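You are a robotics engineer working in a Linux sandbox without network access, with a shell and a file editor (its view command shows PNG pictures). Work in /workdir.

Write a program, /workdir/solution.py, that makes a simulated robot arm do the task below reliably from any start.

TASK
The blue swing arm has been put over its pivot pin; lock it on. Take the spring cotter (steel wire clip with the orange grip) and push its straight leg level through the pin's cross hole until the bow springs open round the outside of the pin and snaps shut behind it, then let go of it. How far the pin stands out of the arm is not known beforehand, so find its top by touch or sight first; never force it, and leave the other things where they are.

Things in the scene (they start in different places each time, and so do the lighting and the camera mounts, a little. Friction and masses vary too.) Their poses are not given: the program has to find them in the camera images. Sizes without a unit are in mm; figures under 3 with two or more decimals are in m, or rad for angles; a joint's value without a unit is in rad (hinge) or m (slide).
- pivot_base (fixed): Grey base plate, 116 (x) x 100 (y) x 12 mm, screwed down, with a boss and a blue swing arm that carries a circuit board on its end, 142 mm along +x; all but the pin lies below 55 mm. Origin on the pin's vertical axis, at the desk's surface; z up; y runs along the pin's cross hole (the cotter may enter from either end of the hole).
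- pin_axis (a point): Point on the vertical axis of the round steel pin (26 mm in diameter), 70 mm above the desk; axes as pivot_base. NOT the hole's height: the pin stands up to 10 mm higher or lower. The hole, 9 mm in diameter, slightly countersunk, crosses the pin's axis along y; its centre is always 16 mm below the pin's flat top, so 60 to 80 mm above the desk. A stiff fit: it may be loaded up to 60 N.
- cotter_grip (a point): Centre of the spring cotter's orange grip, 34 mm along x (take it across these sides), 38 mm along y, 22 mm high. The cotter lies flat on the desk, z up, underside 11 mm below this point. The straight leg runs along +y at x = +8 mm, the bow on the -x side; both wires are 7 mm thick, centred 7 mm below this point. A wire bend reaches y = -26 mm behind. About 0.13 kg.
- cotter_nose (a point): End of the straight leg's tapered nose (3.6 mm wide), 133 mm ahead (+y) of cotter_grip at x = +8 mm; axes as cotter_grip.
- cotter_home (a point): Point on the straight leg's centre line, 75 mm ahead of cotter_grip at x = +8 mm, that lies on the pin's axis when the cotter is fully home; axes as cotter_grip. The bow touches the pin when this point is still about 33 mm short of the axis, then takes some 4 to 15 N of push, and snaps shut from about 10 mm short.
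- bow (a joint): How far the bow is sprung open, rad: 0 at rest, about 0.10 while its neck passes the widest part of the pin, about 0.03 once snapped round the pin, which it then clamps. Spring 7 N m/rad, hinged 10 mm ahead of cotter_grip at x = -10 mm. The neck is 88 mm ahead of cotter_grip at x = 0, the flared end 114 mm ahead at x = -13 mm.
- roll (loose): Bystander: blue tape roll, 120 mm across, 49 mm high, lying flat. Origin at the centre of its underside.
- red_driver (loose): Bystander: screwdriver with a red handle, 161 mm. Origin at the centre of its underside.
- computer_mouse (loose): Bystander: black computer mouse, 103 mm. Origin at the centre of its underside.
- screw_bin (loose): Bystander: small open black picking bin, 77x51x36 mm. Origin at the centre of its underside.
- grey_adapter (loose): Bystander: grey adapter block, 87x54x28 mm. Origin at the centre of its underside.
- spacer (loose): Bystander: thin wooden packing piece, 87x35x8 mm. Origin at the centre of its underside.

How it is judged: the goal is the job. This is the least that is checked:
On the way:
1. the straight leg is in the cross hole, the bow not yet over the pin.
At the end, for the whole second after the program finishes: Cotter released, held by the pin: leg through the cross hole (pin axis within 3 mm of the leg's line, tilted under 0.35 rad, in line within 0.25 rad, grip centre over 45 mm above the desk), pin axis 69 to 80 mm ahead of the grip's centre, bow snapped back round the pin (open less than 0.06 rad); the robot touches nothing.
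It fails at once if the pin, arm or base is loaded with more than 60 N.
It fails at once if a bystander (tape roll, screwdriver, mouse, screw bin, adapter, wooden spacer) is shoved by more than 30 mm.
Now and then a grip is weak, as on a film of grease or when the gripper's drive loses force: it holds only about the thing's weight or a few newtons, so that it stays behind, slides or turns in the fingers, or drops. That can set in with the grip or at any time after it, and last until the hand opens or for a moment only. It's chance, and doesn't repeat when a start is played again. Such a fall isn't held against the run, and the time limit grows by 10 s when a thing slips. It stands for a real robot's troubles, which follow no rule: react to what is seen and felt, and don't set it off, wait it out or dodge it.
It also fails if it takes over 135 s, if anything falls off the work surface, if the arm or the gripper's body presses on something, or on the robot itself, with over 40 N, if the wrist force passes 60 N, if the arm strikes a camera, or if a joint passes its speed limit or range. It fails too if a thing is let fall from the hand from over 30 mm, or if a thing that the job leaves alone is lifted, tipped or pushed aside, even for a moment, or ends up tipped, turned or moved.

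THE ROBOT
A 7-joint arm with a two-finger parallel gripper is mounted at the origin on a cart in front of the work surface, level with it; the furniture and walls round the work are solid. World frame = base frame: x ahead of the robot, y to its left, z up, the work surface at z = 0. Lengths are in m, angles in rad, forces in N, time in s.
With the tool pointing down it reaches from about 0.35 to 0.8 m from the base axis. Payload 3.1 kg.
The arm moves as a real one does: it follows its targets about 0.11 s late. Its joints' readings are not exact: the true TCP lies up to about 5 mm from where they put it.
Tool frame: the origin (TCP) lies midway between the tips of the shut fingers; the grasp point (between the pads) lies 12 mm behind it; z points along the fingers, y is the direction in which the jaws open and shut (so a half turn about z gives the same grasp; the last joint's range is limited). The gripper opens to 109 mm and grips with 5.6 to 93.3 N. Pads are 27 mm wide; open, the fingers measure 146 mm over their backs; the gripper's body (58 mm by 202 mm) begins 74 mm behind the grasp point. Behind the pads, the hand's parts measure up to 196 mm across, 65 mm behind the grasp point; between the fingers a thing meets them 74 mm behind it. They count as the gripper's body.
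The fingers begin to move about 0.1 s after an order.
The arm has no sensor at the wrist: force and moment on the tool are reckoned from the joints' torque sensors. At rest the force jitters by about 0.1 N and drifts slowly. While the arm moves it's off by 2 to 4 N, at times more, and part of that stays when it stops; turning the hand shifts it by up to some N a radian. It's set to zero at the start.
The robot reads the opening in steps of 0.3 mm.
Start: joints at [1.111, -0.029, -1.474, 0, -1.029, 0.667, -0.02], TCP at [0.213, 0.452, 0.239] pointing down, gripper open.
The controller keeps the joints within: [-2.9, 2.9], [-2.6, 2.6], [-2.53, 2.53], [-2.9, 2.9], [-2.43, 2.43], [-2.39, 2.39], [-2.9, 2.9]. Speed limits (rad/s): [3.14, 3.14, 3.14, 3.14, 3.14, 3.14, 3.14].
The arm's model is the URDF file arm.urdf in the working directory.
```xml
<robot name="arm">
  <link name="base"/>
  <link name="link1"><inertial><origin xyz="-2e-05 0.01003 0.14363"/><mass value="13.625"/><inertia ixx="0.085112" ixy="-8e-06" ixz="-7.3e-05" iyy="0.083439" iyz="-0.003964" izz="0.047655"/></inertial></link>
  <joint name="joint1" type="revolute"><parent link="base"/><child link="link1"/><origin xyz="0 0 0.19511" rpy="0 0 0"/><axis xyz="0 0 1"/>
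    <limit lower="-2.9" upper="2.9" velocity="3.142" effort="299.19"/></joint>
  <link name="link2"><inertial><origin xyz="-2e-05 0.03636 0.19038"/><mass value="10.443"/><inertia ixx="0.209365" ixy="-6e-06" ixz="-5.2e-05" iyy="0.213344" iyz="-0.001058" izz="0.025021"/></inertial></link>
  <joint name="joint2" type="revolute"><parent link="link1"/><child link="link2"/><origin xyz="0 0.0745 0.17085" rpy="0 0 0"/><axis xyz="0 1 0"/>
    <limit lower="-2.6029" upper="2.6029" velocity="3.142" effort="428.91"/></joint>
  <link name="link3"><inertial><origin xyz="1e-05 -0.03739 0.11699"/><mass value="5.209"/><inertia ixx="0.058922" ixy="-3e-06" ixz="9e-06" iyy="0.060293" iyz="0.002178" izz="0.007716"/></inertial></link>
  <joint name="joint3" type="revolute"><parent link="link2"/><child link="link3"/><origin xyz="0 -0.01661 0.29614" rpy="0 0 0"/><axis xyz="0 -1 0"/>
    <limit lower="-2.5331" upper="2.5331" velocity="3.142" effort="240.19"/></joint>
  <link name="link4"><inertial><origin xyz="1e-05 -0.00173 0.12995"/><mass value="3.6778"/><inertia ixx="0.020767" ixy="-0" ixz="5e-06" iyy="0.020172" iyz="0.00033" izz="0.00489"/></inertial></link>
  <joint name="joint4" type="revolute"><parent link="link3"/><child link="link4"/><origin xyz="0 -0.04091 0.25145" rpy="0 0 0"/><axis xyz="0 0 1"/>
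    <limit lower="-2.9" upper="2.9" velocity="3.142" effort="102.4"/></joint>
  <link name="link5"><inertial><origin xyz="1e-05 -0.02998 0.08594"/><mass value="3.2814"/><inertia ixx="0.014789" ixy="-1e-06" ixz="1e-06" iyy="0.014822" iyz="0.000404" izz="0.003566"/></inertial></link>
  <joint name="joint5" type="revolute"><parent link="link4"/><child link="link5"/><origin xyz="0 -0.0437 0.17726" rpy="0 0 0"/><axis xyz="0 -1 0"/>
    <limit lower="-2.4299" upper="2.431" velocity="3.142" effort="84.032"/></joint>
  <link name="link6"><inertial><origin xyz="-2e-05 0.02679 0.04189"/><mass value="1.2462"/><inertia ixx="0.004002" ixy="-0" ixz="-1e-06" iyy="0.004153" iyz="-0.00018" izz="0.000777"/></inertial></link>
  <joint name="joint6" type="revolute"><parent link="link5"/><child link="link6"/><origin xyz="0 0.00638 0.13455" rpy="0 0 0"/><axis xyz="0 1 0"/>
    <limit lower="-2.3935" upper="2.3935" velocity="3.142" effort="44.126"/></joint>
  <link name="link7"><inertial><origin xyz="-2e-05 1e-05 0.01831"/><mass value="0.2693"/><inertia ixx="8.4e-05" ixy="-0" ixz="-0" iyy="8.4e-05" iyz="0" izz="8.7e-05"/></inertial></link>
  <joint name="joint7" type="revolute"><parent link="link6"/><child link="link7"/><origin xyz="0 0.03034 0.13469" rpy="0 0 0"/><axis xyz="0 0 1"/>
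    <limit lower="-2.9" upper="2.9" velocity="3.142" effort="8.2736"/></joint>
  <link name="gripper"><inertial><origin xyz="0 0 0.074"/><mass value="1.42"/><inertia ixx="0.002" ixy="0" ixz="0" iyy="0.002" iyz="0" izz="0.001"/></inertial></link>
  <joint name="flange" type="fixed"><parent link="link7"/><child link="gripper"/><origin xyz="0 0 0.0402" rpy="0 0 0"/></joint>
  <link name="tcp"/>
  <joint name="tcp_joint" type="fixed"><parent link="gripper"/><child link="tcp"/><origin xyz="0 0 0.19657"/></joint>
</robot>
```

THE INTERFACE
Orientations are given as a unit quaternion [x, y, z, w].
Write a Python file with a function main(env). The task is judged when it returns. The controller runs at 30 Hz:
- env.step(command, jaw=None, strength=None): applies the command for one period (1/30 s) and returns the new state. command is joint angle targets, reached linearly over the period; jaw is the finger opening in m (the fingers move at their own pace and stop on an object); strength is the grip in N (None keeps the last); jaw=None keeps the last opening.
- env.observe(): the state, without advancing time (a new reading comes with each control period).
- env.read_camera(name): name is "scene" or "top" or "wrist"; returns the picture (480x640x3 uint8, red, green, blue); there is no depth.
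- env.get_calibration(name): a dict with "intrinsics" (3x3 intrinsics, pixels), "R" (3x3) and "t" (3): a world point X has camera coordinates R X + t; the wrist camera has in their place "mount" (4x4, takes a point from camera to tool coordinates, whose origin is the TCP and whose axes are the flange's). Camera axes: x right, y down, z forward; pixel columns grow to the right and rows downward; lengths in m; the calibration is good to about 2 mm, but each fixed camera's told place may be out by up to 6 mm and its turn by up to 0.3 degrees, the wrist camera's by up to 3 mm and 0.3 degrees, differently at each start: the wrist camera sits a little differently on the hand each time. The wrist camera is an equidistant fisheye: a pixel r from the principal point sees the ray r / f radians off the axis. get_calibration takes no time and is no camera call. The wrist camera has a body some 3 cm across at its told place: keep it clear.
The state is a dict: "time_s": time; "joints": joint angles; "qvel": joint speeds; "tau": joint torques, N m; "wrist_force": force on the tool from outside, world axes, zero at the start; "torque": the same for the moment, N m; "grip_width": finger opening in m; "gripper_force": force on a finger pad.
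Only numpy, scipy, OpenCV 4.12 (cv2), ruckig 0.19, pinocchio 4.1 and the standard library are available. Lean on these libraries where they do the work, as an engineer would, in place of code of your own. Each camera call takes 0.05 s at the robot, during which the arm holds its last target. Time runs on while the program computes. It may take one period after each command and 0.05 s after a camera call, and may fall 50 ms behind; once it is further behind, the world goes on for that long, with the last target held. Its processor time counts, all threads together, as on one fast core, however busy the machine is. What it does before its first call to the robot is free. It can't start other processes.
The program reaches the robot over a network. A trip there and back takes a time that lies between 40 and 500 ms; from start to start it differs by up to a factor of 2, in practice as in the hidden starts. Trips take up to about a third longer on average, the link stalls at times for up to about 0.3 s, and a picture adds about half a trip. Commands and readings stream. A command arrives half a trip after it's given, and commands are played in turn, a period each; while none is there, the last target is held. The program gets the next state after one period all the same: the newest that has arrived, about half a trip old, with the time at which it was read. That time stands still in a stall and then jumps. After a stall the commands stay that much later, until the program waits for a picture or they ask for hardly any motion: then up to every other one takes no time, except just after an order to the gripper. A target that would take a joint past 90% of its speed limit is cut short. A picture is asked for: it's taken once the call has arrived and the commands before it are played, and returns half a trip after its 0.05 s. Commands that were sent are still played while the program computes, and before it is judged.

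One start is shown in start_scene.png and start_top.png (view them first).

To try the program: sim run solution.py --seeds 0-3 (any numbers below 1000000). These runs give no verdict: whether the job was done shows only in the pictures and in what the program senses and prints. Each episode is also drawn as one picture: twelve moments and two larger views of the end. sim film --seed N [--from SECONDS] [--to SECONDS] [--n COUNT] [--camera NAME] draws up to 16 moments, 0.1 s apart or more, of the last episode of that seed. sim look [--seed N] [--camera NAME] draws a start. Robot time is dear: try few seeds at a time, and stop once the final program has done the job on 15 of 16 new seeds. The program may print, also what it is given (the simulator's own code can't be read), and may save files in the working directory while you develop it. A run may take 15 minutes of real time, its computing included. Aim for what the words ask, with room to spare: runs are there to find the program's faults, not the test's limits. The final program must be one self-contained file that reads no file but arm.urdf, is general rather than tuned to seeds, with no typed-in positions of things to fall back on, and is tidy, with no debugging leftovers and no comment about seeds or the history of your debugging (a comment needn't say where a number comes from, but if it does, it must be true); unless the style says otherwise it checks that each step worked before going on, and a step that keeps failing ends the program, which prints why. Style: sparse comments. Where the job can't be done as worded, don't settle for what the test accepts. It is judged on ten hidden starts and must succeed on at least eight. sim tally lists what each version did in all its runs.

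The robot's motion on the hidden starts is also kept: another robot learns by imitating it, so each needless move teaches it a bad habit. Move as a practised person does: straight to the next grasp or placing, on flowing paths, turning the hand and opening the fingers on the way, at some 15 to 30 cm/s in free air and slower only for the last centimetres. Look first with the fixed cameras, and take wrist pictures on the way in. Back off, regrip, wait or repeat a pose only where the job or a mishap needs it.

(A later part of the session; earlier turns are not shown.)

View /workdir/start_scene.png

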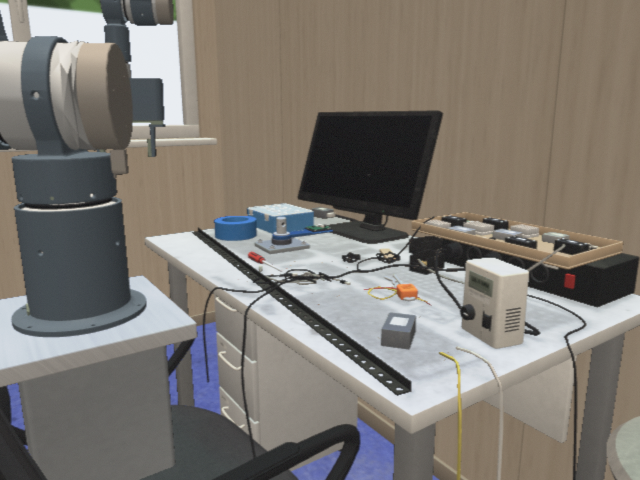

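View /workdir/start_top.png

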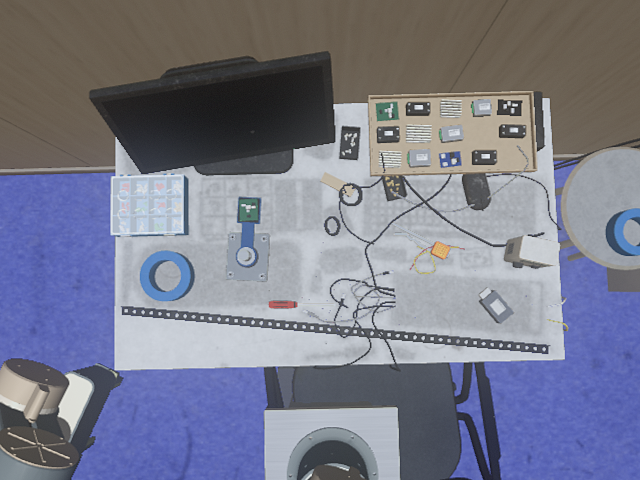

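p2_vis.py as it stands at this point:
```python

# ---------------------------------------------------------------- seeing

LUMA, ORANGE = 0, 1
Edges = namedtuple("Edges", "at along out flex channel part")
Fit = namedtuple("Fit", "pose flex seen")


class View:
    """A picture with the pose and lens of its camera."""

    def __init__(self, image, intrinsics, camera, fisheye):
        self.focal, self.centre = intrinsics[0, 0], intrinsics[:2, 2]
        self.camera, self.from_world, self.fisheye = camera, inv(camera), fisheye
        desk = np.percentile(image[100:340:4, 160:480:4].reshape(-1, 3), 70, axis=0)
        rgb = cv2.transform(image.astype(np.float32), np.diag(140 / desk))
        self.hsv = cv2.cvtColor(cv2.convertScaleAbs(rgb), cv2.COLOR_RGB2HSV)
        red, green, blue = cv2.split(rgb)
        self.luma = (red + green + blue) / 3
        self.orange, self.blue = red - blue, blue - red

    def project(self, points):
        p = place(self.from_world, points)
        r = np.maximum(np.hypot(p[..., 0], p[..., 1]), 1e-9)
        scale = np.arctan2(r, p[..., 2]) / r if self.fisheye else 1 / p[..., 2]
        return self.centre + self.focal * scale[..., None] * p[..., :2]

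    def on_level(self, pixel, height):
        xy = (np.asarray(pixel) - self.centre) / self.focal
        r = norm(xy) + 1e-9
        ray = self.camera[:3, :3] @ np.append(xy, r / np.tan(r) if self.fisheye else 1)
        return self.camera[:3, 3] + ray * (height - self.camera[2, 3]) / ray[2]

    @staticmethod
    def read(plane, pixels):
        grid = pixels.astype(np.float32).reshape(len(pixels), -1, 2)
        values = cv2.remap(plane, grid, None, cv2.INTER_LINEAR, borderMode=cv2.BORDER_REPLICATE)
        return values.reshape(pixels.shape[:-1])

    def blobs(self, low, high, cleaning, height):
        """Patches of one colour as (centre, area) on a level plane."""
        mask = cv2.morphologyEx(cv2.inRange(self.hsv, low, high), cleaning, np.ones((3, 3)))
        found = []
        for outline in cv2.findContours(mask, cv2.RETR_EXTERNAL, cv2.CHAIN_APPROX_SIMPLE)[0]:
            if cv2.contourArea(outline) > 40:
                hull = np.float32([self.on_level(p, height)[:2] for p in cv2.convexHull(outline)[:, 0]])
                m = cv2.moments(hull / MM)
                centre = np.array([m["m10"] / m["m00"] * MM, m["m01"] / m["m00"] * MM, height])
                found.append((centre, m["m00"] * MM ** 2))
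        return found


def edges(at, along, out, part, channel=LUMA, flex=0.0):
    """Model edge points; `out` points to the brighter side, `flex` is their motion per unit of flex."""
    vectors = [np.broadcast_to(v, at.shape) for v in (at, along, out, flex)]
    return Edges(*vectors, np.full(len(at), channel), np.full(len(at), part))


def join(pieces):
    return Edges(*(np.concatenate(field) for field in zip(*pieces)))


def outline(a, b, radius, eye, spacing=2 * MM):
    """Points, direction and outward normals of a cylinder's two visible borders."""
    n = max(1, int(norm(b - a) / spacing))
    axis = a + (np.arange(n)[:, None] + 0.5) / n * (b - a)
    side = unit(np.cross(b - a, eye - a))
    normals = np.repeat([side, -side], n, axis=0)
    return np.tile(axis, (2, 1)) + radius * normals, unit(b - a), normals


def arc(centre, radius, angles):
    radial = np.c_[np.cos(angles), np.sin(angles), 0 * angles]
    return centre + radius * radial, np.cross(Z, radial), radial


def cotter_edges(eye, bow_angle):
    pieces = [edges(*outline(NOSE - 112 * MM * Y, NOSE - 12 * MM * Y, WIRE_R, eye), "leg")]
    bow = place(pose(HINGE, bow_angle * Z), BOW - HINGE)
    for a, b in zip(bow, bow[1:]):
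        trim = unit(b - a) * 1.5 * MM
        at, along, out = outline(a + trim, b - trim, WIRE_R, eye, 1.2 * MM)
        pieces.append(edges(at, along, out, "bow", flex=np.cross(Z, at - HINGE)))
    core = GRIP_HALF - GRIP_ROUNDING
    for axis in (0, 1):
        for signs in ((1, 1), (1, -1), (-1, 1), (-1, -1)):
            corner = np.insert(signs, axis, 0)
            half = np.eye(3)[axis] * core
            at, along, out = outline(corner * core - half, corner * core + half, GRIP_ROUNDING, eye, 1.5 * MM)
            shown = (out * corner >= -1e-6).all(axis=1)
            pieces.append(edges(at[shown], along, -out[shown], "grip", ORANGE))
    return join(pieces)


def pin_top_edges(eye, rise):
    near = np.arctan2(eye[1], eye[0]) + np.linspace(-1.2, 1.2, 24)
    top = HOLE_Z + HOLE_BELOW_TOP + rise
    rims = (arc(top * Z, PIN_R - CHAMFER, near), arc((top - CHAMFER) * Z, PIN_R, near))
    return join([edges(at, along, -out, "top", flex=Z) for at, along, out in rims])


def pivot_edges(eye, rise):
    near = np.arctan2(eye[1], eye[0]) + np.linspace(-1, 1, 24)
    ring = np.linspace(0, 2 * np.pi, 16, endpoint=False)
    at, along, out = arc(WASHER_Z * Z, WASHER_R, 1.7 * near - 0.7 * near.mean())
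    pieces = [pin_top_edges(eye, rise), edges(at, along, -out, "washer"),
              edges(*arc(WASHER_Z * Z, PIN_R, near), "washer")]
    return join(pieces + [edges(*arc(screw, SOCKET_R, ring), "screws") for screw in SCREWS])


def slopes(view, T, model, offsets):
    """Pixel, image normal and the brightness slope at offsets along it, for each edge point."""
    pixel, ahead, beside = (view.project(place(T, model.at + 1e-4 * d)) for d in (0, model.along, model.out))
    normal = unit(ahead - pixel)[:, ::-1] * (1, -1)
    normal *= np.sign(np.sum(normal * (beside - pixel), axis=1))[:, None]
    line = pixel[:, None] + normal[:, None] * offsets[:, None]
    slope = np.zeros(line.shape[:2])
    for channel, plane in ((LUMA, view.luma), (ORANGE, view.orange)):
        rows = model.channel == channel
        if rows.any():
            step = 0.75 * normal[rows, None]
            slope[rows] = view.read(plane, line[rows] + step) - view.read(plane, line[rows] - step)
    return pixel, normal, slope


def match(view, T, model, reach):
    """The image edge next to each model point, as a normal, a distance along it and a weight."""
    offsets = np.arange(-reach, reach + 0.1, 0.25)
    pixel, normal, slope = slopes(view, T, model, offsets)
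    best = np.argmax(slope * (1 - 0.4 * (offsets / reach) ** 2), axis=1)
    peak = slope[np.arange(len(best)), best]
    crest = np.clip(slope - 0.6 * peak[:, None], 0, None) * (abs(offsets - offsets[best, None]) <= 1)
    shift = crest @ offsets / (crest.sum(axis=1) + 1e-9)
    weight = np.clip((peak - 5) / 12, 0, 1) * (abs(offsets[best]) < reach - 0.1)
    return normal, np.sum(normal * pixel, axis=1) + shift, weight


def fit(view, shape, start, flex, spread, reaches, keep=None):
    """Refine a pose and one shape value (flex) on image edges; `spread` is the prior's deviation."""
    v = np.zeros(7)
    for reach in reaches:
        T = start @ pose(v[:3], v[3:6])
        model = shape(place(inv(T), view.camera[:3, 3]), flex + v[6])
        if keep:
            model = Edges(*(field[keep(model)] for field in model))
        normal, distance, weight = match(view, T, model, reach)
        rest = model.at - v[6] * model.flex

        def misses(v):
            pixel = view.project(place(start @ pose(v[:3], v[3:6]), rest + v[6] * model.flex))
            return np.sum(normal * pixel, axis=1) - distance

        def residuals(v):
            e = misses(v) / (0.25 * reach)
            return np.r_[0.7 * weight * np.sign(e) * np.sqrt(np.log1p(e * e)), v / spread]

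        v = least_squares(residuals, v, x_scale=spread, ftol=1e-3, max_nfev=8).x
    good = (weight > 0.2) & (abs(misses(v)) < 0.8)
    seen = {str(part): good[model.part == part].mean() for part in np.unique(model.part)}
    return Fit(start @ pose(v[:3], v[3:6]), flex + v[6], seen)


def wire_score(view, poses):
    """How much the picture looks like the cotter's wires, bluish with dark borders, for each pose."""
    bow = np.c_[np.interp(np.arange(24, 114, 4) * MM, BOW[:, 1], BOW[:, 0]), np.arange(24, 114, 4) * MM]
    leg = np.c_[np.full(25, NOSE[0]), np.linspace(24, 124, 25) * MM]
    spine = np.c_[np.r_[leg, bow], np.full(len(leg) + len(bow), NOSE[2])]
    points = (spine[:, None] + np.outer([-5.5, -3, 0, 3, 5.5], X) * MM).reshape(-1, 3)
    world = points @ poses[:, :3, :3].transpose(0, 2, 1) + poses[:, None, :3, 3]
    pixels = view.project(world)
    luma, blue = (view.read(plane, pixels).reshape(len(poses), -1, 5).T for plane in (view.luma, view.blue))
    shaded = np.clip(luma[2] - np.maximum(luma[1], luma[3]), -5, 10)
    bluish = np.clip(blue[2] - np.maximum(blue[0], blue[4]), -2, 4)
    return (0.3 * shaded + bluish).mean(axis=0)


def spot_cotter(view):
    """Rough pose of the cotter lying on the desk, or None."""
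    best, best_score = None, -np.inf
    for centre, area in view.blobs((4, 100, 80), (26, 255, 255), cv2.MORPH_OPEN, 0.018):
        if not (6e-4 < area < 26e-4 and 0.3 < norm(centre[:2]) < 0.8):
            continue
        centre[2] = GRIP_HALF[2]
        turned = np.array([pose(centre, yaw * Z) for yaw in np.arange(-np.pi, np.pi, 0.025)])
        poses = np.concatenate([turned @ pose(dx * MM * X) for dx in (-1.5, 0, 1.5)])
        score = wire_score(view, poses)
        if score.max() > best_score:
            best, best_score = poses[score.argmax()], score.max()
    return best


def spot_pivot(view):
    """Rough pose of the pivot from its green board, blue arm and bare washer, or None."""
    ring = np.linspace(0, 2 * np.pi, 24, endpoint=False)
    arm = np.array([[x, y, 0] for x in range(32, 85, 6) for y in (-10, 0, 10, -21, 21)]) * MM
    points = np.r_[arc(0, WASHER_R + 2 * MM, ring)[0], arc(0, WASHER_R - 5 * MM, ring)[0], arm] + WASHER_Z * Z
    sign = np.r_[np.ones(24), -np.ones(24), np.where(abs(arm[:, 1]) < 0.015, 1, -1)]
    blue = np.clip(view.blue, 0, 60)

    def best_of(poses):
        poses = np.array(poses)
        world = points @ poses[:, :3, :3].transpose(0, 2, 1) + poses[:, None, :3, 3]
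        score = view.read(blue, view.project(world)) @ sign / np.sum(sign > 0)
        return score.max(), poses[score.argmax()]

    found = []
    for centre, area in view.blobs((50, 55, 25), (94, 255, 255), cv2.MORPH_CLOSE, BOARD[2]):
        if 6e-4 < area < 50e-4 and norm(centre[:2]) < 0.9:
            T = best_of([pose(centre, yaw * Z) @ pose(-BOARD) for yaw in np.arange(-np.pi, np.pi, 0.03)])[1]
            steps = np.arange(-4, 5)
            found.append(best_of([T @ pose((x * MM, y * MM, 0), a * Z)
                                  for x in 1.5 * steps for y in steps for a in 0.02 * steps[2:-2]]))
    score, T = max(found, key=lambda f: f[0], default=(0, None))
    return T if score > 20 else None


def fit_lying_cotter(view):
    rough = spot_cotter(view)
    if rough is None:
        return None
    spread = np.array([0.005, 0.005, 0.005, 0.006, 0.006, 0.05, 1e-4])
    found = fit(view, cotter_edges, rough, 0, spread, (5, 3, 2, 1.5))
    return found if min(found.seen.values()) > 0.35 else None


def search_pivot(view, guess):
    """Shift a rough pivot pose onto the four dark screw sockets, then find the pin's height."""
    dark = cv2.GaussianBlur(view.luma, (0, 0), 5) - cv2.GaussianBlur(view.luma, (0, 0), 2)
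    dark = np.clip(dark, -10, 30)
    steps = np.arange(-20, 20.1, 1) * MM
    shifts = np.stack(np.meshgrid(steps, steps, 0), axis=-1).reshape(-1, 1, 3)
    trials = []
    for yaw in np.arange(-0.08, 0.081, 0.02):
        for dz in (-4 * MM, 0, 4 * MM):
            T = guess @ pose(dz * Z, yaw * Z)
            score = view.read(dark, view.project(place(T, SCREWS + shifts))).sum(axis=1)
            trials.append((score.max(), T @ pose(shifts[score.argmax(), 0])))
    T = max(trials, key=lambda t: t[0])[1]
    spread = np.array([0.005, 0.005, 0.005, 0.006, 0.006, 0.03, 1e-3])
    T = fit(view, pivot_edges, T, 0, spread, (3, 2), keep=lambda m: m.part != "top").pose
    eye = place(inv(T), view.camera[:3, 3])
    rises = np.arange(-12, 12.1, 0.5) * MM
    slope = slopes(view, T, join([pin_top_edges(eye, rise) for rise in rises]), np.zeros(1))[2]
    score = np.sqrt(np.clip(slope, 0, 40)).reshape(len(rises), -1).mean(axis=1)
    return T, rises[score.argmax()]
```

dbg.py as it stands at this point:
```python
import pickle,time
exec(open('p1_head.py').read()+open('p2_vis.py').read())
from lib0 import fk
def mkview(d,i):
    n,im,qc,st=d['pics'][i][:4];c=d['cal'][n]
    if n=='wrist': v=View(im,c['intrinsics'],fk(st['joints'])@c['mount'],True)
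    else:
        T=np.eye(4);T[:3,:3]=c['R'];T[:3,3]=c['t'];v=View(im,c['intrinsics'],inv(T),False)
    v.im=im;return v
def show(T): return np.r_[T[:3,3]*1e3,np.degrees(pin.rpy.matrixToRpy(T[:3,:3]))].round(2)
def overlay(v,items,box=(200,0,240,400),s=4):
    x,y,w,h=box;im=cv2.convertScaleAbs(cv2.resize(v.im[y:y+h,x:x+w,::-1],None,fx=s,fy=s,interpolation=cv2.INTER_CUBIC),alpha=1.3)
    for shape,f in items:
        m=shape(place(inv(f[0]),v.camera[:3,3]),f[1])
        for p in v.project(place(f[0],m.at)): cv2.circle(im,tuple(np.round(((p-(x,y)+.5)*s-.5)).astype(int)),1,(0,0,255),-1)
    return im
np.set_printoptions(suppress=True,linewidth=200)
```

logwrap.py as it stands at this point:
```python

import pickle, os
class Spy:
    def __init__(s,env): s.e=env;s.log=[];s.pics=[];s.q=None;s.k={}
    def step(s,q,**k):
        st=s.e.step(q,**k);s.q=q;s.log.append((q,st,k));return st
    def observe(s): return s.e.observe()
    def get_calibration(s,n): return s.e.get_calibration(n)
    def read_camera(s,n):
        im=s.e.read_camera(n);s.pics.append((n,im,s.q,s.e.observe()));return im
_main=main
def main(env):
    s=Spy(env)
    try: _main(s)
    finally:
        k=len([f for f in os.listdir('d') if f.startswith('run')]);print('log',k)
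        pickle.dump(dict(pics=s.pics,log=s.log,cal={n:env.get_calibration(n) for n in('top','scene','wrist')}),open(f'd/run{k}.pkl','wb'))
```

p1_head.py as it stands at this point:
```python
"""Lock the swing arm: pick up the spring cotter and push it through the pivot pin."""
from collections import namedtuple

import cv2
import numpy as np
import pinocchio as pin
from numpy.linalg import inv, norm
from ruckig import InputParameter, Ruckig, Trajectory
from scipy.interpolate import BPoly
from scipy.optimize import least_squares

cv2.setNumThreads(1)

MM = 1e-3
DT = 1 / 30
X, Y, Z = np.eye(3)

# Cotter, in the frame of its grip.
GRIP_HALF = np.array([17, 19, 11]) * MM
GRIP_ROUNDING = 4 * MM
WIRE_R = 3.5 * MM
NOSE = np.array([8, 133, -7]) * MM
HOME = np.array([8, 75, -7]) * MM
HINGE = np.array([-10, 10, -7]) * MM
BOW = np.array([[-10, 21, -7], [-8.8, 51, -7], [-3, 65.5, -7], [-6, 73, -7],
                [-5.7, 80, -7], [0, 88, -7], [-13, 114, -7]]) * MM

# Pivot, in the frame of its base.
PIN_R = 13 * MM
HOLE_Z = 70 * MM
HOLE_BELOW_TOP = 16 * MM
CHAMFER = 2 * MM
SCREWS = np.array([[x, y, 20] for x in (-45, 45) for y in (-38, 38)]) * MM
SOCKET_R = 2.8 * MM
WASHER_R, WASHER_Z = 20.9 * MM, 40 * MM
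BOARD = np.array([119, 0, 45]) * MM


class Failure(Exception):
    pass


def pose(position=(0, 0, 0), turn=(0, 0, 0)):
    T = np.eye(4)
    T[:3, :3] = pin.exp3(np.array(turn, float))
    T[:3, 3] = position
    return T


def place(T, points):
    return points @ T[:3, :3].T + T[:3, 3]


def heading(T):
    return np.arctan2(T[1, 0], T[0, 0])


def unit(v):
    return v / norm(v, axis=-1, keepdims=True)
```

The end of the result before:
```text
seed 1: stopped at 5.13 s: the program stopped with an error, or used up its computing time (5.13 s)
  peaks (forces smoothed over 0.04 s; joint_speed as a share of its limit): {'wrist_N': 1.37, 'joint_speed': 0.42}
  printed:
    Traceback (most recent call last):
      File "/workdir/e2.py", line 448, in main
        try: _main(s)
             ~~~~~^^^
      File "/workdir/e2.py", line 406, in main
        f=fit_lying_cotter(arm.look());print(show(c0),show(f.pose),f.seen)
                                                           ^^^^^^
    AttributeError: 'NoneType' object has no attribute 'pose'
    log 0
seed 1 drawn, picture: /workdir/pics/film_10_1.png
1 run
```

```bash
cd /workdir; cat > t4.py <<'E'
exec(open('dbg.py').read())
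d=pickle.load(open('d/run0.pkl','rb'));v=mkview(d,1);r=spot_cotter(v);print(show(r))
f=fit(v,cotter_edges,r,0,np.array([0.005, 0.005, 0.005, 0.006, 0.006, 0.05, 1e-4]),(5,3,2,1.5));print(show(f.pose),f.seen)
b=(220,100,160,290)
bl=np.clip(v.blue*8+128,0,255).astype(np.uint8)[b[1]:b[1]+b[3],b[0]:b[0]+b[2]]
cv2.imwrite('d/a.png',np.hstack([overlay(v,[],b),overlay(v,[(cotter_edges,f)],b),cv2.resize(cv2.merge([bl]*3),None,fx=4,fy=4)]))
y,x=v.project(place(f.pose,HOME-.03*Y)).astype(int)[::-1];print(v.luma[y,x-12:x+12].round())
E
python3 t4.py
```

View /workdir/d/a.png

```text
Traceback (most recent call last):
  File "/workdir/t4.py", line 2, in <module>
    d=pickle.load(open('d/run0.pkl','rb'));v=mkview(d,1);r=spot_cotter(v);print(show(r))
                                                                                ~~~~^^^
  File "<string>", line 10, in show
TypeError: 'NoneType' object is not subscriptable
```

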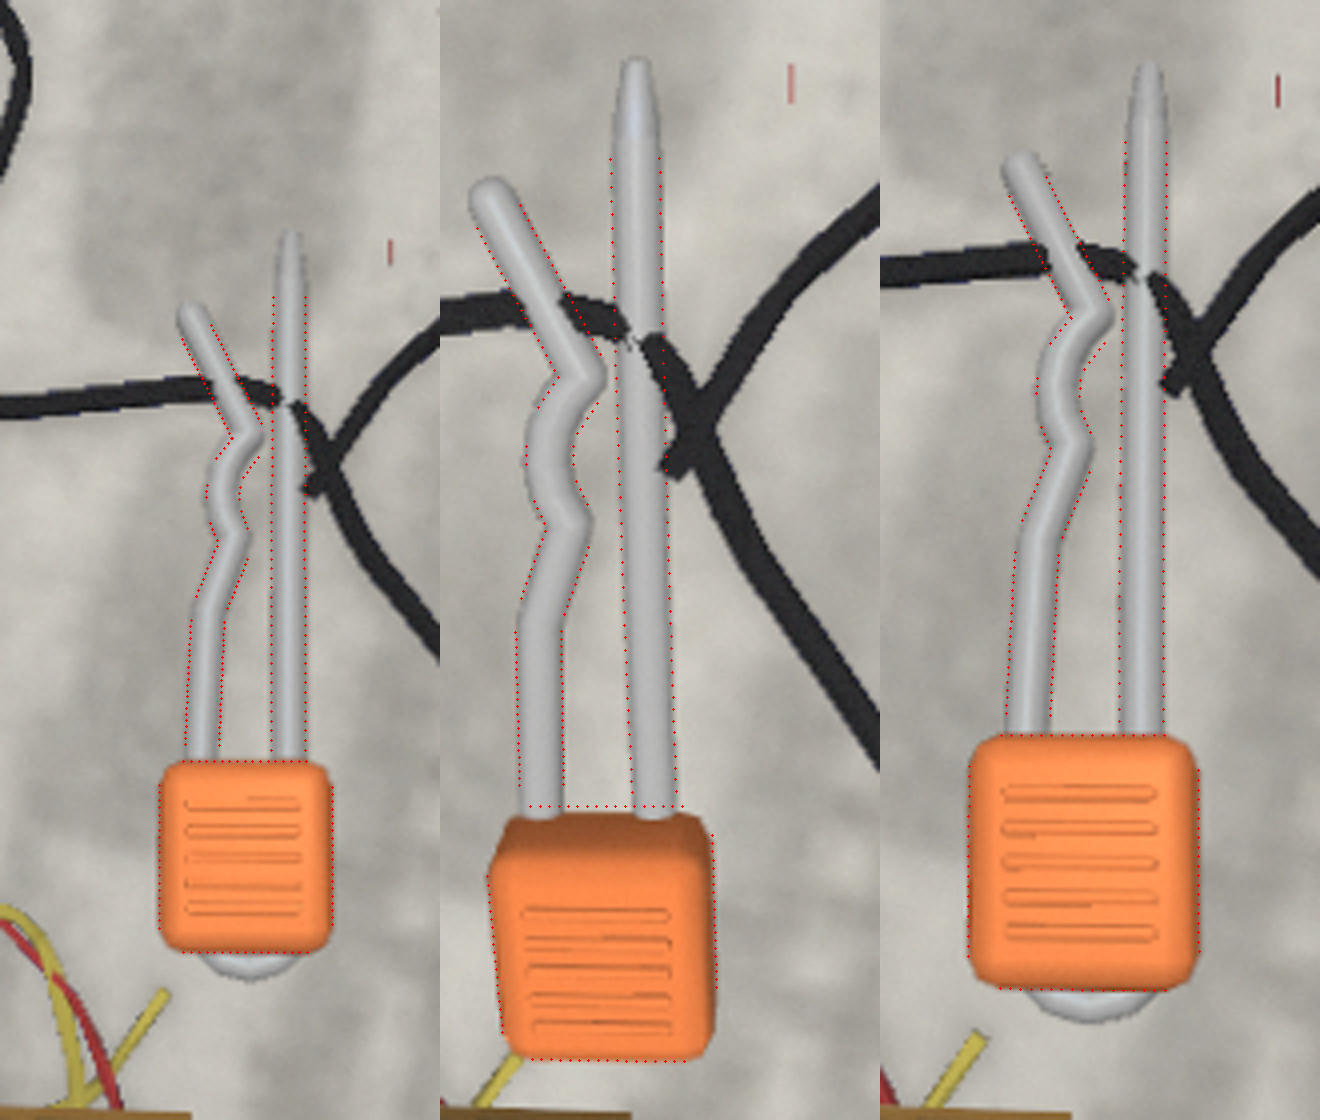

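```bash
cd /workdir; python3 - <<'E'
s=open('p2_vis.py').read()
s=s.replace('''        mask = cv2.morphologyEx(cv2.inRange(self.hsv, low, high), cleaning, np.ones((3, 3)))
''','''        size = int(self.focal * 8 * MM / self.camera[2, 3]) | 1
        mask = cv2.morphologyEx(cv2.inRange(self.hsv, low, high), cleaning, np.ones((size, size)))
''').replace("(26, 255, 255)","(24, 255, 255)")
open('p2_vis.py','w').write(s)
E
python3 t4.py
```

View /workdir/d/a.png

```text
[ 492.11 -245.91   11.      0.      0.     -8.11]
[ 492.02 -245.44    8.96    0.65    0.25   -8.51] {'bow': np.float64(0.8076923076923077), 'grip': np.float64(0.8513513513513513), 'leg': np.float64(0.82)}
[150. 150. 151. 152. 152. 156. 156. 131. 106. 114. 125. 127. 128. 132. 129. 127. 125. 111. 141. 153. 153. 154. 155. 155.]
```

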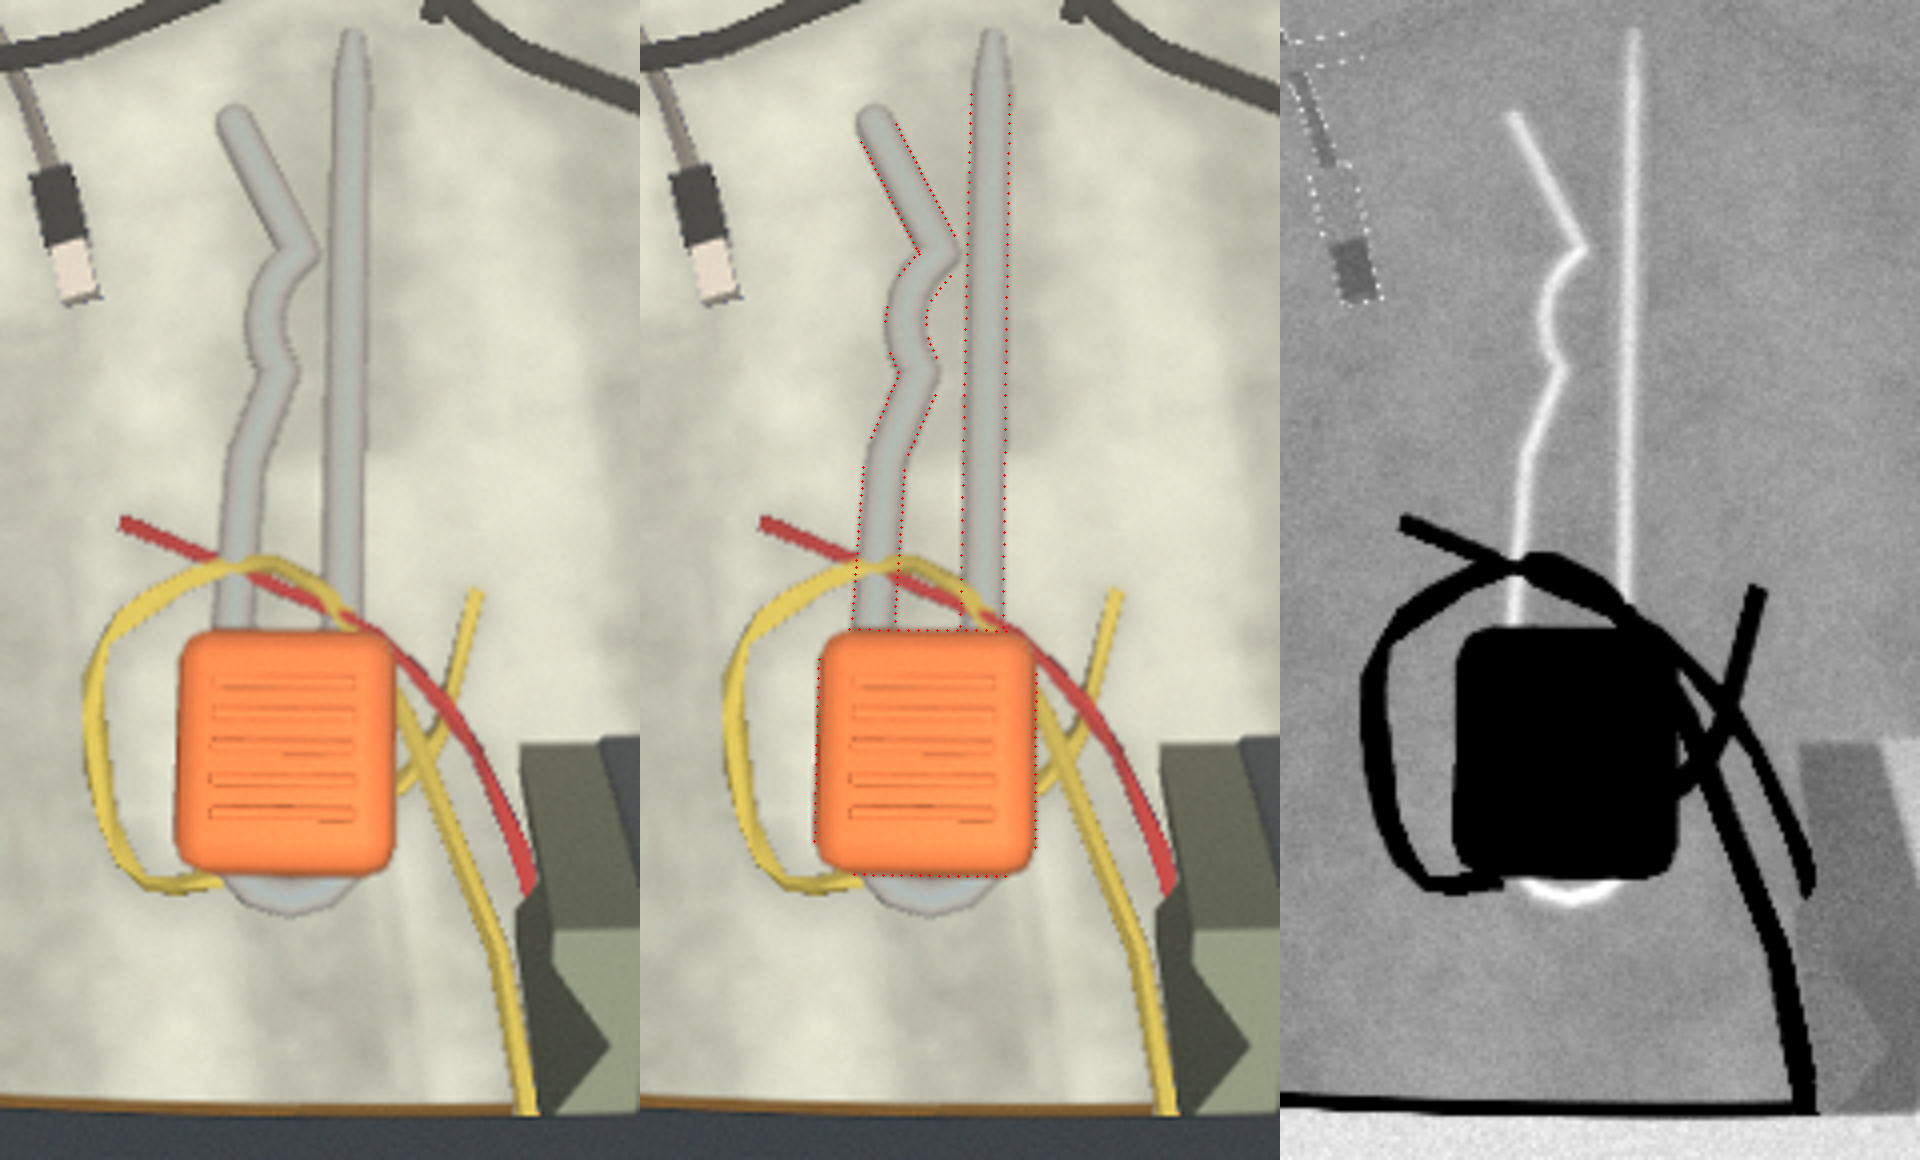

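```bash
cd /workdir; python3 - <<'E'
s=open('p2_vis.py').read()
s=s.replace('''    core = GRIP_HALF - GRIP_ROUNDING
''','''    sight = unit(bow[-1] - eye)
    side = unit(np.cross(bow[-1] - bow[-2], sight))
    angles = np.linspace(0.3, np.pi - 0.3, 10)[:, None]
    out = np.cos(angles) * side + np.sin(angles) * np.cross(sight, side)
    at = bow[-1] + WIRE_R * out
    pieces.append(edges(at, np.cross(sight, out), out, "bow", flex=np.cross(Z, at - HINGE)))
    core = GRIP_HALF - GRIP_ROUNDING
''')
open('p2_vis.py','w').write(s)
h=open('p1_head.py').read()
a=h.index('BOW =');b=h.index('\n# Pivot')
h=h[:a]+'''BOW = np.array([[x, y, -7] for x, y in ((-10, 21), (-8.8, 51), (-3, 65.5), (-5.6, 71), (-6.2, 77),
                                        (-4.5, 83), (0, 88), (-13, 114))]) * MM
'''+h[b:]
open('p1_head.py','w').write(h)
s=s.replace("trim = unit(b - a) * 1.5 * MM","trim = unit(b - a) * MM");open('p2_vis.py','w').write(s)
E
cat > cal1.py <<'E'
exec(open('dbg.py').read())
import sys
d=pickle.load(open('d/e1.pkl','rb'));V=[mkview(d,i) for i in (6,7,8)]
for k in sys.argv[1:]: V.append(mkview(pickle.load(open(f'd/run{k}.pkl','rb')),1))
T0=[fit_lying_cotter(v).pose for v in V];T0=[pose(T[:3,3],heading(T)*Z) for T in T0]
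B0=BOW.copy();G0=GRIP_HALF.copy()
def setg(g):
    global BOW,GRIP_ROUNDING,WIRE_R,GRIP_HALF
    BOW=B0.copy();BOW[:,:2]+=g[:16].reshape(8,2)*MM;GRIP_ROUNDING=(4+g[16])*MM;WIRE_R=(3.5+g[17])*MM;GRIP_HALF=G0+g[18:21]*MM
sg=np.r_[.5,.01,[.7]*10,.3,.3,.02,.02,2,.3,.3,.3,.1]
sp=np.array([5,5,5,4,4,30])*1e-3
x=np.zeros(21+6*len(V))
_o=outline
for it in range(4):
    setg(x[:21]);rec=[]
    def outline(a,b,r,eye,spacing=2*MM):
        n=max(1,int(norm(b-a)/spacing));rec.append(n);return _o(a,b,r,eye,spacing)
    Ms=[];eyes=[]
    for i,v in enumerate(V):
        p=x[21+6*i:27+6*i]*sp;T=T0[i]@pose(p[:3],p[3:]);eyes.append(place(inv(T),v.camera[:3,3]));Ms.append(match(v,T,cotter_edges(eyes[-1],0),2))
    def outline(a,b,r,eye,spacing=0):
        return _o(a,b,r,eye,norm(b-a)/(next(cnt)+.5))
    def res(x,raw=False):
        global cnt;cnt=iter(rec);setg(x[:21]);r=[]
        for i,v in enumerate(V):
            p=x[21+6*i:27+6*i]*sp;T=T0[i]@pose(p[:3],p[3:]);n,di,w=Ms[i]
            e=(np.sum(n*v.project(place(T,cotter_edges(eyes[i],0).at)),1)-di)/.4;r.append(w*np.sign(e)*np.sqrt(np.log1p(e*e)))
        return np.r_[np.concatenate(r),x[:21]/sg,x[21:]]
    s=least_squares(res,x,max_nfev=10);x=s.x;setg(x[:21]);print(s.cost)
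print((BOW[:,:2]*1e3).round(2).tolist(),GRIP_ROUNDING,WIRE_R,GRIP_HALF)
for i in range(len(V)): p=x[21+6*i:27+6*i]*sp;print(show(T0[i]@pose(p[:3],p[3:])))
E
python3 cal1.py 0
```

```text
122.90932879566016
131.58110781569812
130.53984014788892
131.12513548716228
[[-10.03, 21.0], [-8.53, 50.46], [-3.35, 65.72], [-5.72, 70.9], [-6.41, 76.83], [-4.54, 83.35], [-0.51, 88.11], [-13.01, 114.0]] 0.005581342837098014 0.003797379857571237 [0.01682393 0.01887933 0.01099838]
[ 539.82 -193.58   10.6     0.01   -0.03   11.64]
[ 539.78 -194.57   11.63   -0.07    0.14   11.52]
[ 539.81 -193.27   11.29   -0.08    0.03   11.65]
[ 492.   -245.52   10.71   -0.03   -0.07   -8.61]
```

```bash
cd /workdir; python3 - <<'E'
h=open('p1_head.py').read()
a=h.index('BOW =');b=h.index('\n# Pivot')
h=h[:a]+'''BOW = np.array([[x, y, -7] for x, y in ((-10, 21), (-8.5, 50.5), (-3.35, 65.7), (-5.7, 70.9), (-6.4, 76.8),
                                        (-4.55, 83.35), (-0.5, 88.1), (-13, 114))]) * MM
'''+h[b:]
h=h.replace("[17, 19, 11]","[16.85, 18.9, 11]").replace("ROUNDING = 4 ","ROUNDING = 5.6 ").replace("WIRE_R = 3.5","WIRE_R = 3.75")
open('p1_head.py','w').write(h)
E
cat p1_head.py p2_vis.py p3_arm.py x1.py logwrap.py > e2.py; sim run e2.py --seeds 1 | sed 's/np.float64//g'
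```

```text
seed 1: ran (39.01 s, 0.28 s of it while the program computed)
  peaks (forces smoothed over 0.04 s; joint_speed as a share of its limit): {'wrist_N': 1.86, 'joint_speed': 0.42}
  printed:
    [ 495.78 -234.89   11.      0.      0.     -8.11] [ 491.99 -245.51   10.66    0.03   -0.01   -8.61] {'bow': (0.9246575342465754), 'grip': (0.875), 'leg': (0.96)}
    held [ 2.78  0.87  0.75 -0.27 -0.02 -0.02] {'bow': (0.363013698630137), 'grip': (0.359375), 'leg': (0.49)}
    held [ 3.05  0.11  1.65  0.27 -0.02 -0.01] {'bow': (0.03424657534246575), 'grip': (0.078125), 'leg': (0.0)}
    piv [525.93 189.91   0.15   0.16   0.08  20.7 ] 0.0024513379010745406 {'screws': (1.0), 'top': (0.7291666666666666), 'washer': (1.0)}
    held [ 2.64 -0.16  1.07 -0.07 -0.02  0.19] {'bow': (0.04794520547945205), 'grip': (0.15625), 'leg': (0.01)}
    piv [525.98 189.42   0.11   0.14   0.12  20.63] 0.0024692155989065505 {'screws': (1.0), 'top': (0.6875), 'washer': (1.0)}
    top: expect 19.5
    20.68 [ 0.04 18.1  18.81] [ 0.   18.   16.97] [-0.3 -1.1  0.1]
    20.81 [ 0.04 18.09 18.42] [ 0.   18.   16.59] [-0.6 -1.2  0.3]
    20.94 [ 0.06 18.07 18.03] [ 0.   18.   16.28] [-0.5 -1.   0. ]
    21.07 [ 0.07 18.07 17.63] [-0.   18.   16.09] [-0.5 -1.3  0.2]
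    21.21 [ 0.07 18.07 17.24] [-0.   18.   16.01] [-0.2 -1.6 -0.1]
    21.34 [ 0.07 18.08 16.85] [ 0. 18. 16.] [-0.3 -1.2 -0. ]
    21.48 [ 0.06 18.08 16.48] [ 0. 18. 16.] [-0.3 -1.1  0.2]
    21.61 [ 0.08 18.05 16.24] [ 0. 18. 16.] [-0.1 -1.2  0.4]
    21.74 [ 0.09 18.06 16.12] [ 0. 18. 16.] [-0.3 -1.1  0.2]
    21.88 [ 0.09 18.05 16.09] [ 0. 18. 16.] [-0.1 -1.2  0.3]
    22.01 [ 0.1  18.05 16.09] [ 0. 18. 16.] [-0.  -1.2  0.3]
    22.14 [ 0.09 18.06 16.1 ] [ 0. 18. 16.] [-0.1 -1.1  0.2]
    held [ 1.58 -0.1   1.34 -0.14 -0.03  0.54] {'bow': (0.0958904109589041), 'grip': (0.078125), 'leg': (0.01)}
    held [ 3.85  2.59  0.69 -0.37 -0.03  0.21] {'bow': (0.11643835616438356), 'grip': (0.015625), 'leg': (0.03)}
    face
    31.61 [  0.11 -13.68 -10.07] [ -0.   -11.77 -10.  ] [-1.  -0.3  0.1]
    31.74 [  0.08 -13.23 -10.03] [  0.   -11.37 -10.  ] [-1.  -0.3 -0.2]
    31.88 [  0.04 -12.82 -10.01] [ -0.   -10.97 -10.  ] [-1.3  0.1 -0.1]
    32.01 [  0.02 -12.39 -10.01] [ -0.   -10.57 -10.  ] [-1.   0.2 -0.2]
    32.14 [  0.01 -11.98  -9.99] [  0.   -10.17 -10.  ] [-1.1  0.1 -0.4]
    32.27 [  0.02 -11.58 -10.  ] [ -0.    -9.77 -10.  ] [-1.2 -0.1 -0.1]
    32.41 [ -0.01 -11.17 -10.  ] [ -0.    -9.37 -10.  ] [-1.3  0.4 -0.1]
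    32.54 [ -0.   -10.77 -10.  ] [  0.    -8.97 -10.  ] [-1.5  0.3  0.1]
    32.67 [  0.   -10.38 -10.  ] [ -0.    -8.57 -10.  ] [-1.7  0.3  0.1]
    32.81 [ 0.01 -9.99 -9.99] [ -0.    -8.17 -10.  ] [-1.6  0.4  0.1]
    32.94 [ 0.   -9.56 -9.99] [ -0.    -7.77 -10.  ] [-1.6  0.4  0.4]
    33.08 [-0.01 -9.17 -9.98] [  0.    -7.37 -10.  ] [-2.   0.4  0.3]
    33.21 [ 0.   -8.78 -9.99] [  0.    -6.97 -10.  ] [-2.1  0.3  0.5]
    33.34 [ 0.01 -8.38 -9.99] [ -0.    -6.57 -10.  ] [-2.1  0.2  0.5]
    33.48 [-0.   -7.96 -9.99] [  0.    -6.17 -10.  ] [-2.3  0.1  0.2]
    33.61 [ -0.    -7.57 -10.  ] [ -0.    -5.77 -10.  ] [-2.6  0.5  0.4]
    33.74 [-0.   -7.17 -9.99] [  0.    -5.42 -10.  ] [-2.4  0.3  0.2]
    33.88 [ 0.01 -6.78 -9.99] [  0.    -5.17 -10.  ] [-2.5  0.4  0.2]
    34.01 [ 0.01 -6.37 -9.99] [  0.    -5.04 -10.  ] [-2.3  0.   0. ]
    34.14 [-0.   -5.97 -9.99] [  0.  -5. -10.] [-2.1  0.1  0.1]
    34.27 [ 0.   -5.58 -9.98] [ -0.  -5. -10.] [-2.3  0.2  0.4]
    34.41 [ 0.01 -5.28 -9.97] [ -0.  -5. -10.] [-2.6  0.3  0.4]
    34.54 [ -0.   -5.1 -10. ] [ -0.  -5. -10.] [-2.4  0.1  0.5]
    34.67 [ -0.    -5.02 -10.01] [ -0.  -5. -10.] [-2.6  0.1  0.6]
    34.81 [  0.01  -5.02 -10.  ] [ -0.  -5. -10.] [-2.3  0.1  0.5]
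    34.94 [  0.01  -5.   -10.  ] [ -0.  -5. -10.] [-2.5 -0.   0.5]
    held [ 5.46  1.75  0.6  -0.49 -0.03  0.27] {'bow': (0.0958904109589041), 'grip': (0.0), 'leg': (0.03)}
    log 1
seed 1 drawn, picture: /workdir/pics/film_11_1.png
1 run
```

```bash
cd /workdir; cat > pv.py <<'E'
import pickle,cv2,sys,numpy as np
d=pickle.load(open(f'd/run{sys.argv[1]}.pkl','rb'));I=[p[1][...,::-1] for p in d['pics']][1:10]
I+=[I[0]*0]*(-len(I)%3)
cv2.imwrite('d/a.png',np.vstack([np.hstack(I[i:i+3]) for i in range(0,len(I),3)]))
last=None
for q,s,k in d['log']:
    c=(round(s['grip_width']*1e3,1),round(s['gripper_force']/2)*2)
    if c!=last and c[0]<45: print(round(s['time_s'],2),c,end='; ')
    last=c
print([round(p[3]['time_s'],2) for p in d['pics']])
E
python3 pv.py 1
```

View /workdir/d/a.png

```text
7.08 (40.9, 0); 7.11 (34.2, 6); 7.14 (33.9, 40); 7.31 (33.6, 40); 7.34 (33.9, 14); 8.18 (33.9, 8); 9.14 (33.6, 8); 9.18 (31.5, 6); 9.21 (18.2, 0); 9.24 (9.1, 0); 9.28 (4.5, 0); 9.31 (2.1, 0); 9.34 (1.2, 0); 9.38 (0.6, 0); [0.55, 4.94, 8.14, 11.35, 13.57, 18.14, 23.18, 26.71, 29.84, 36.04]
```

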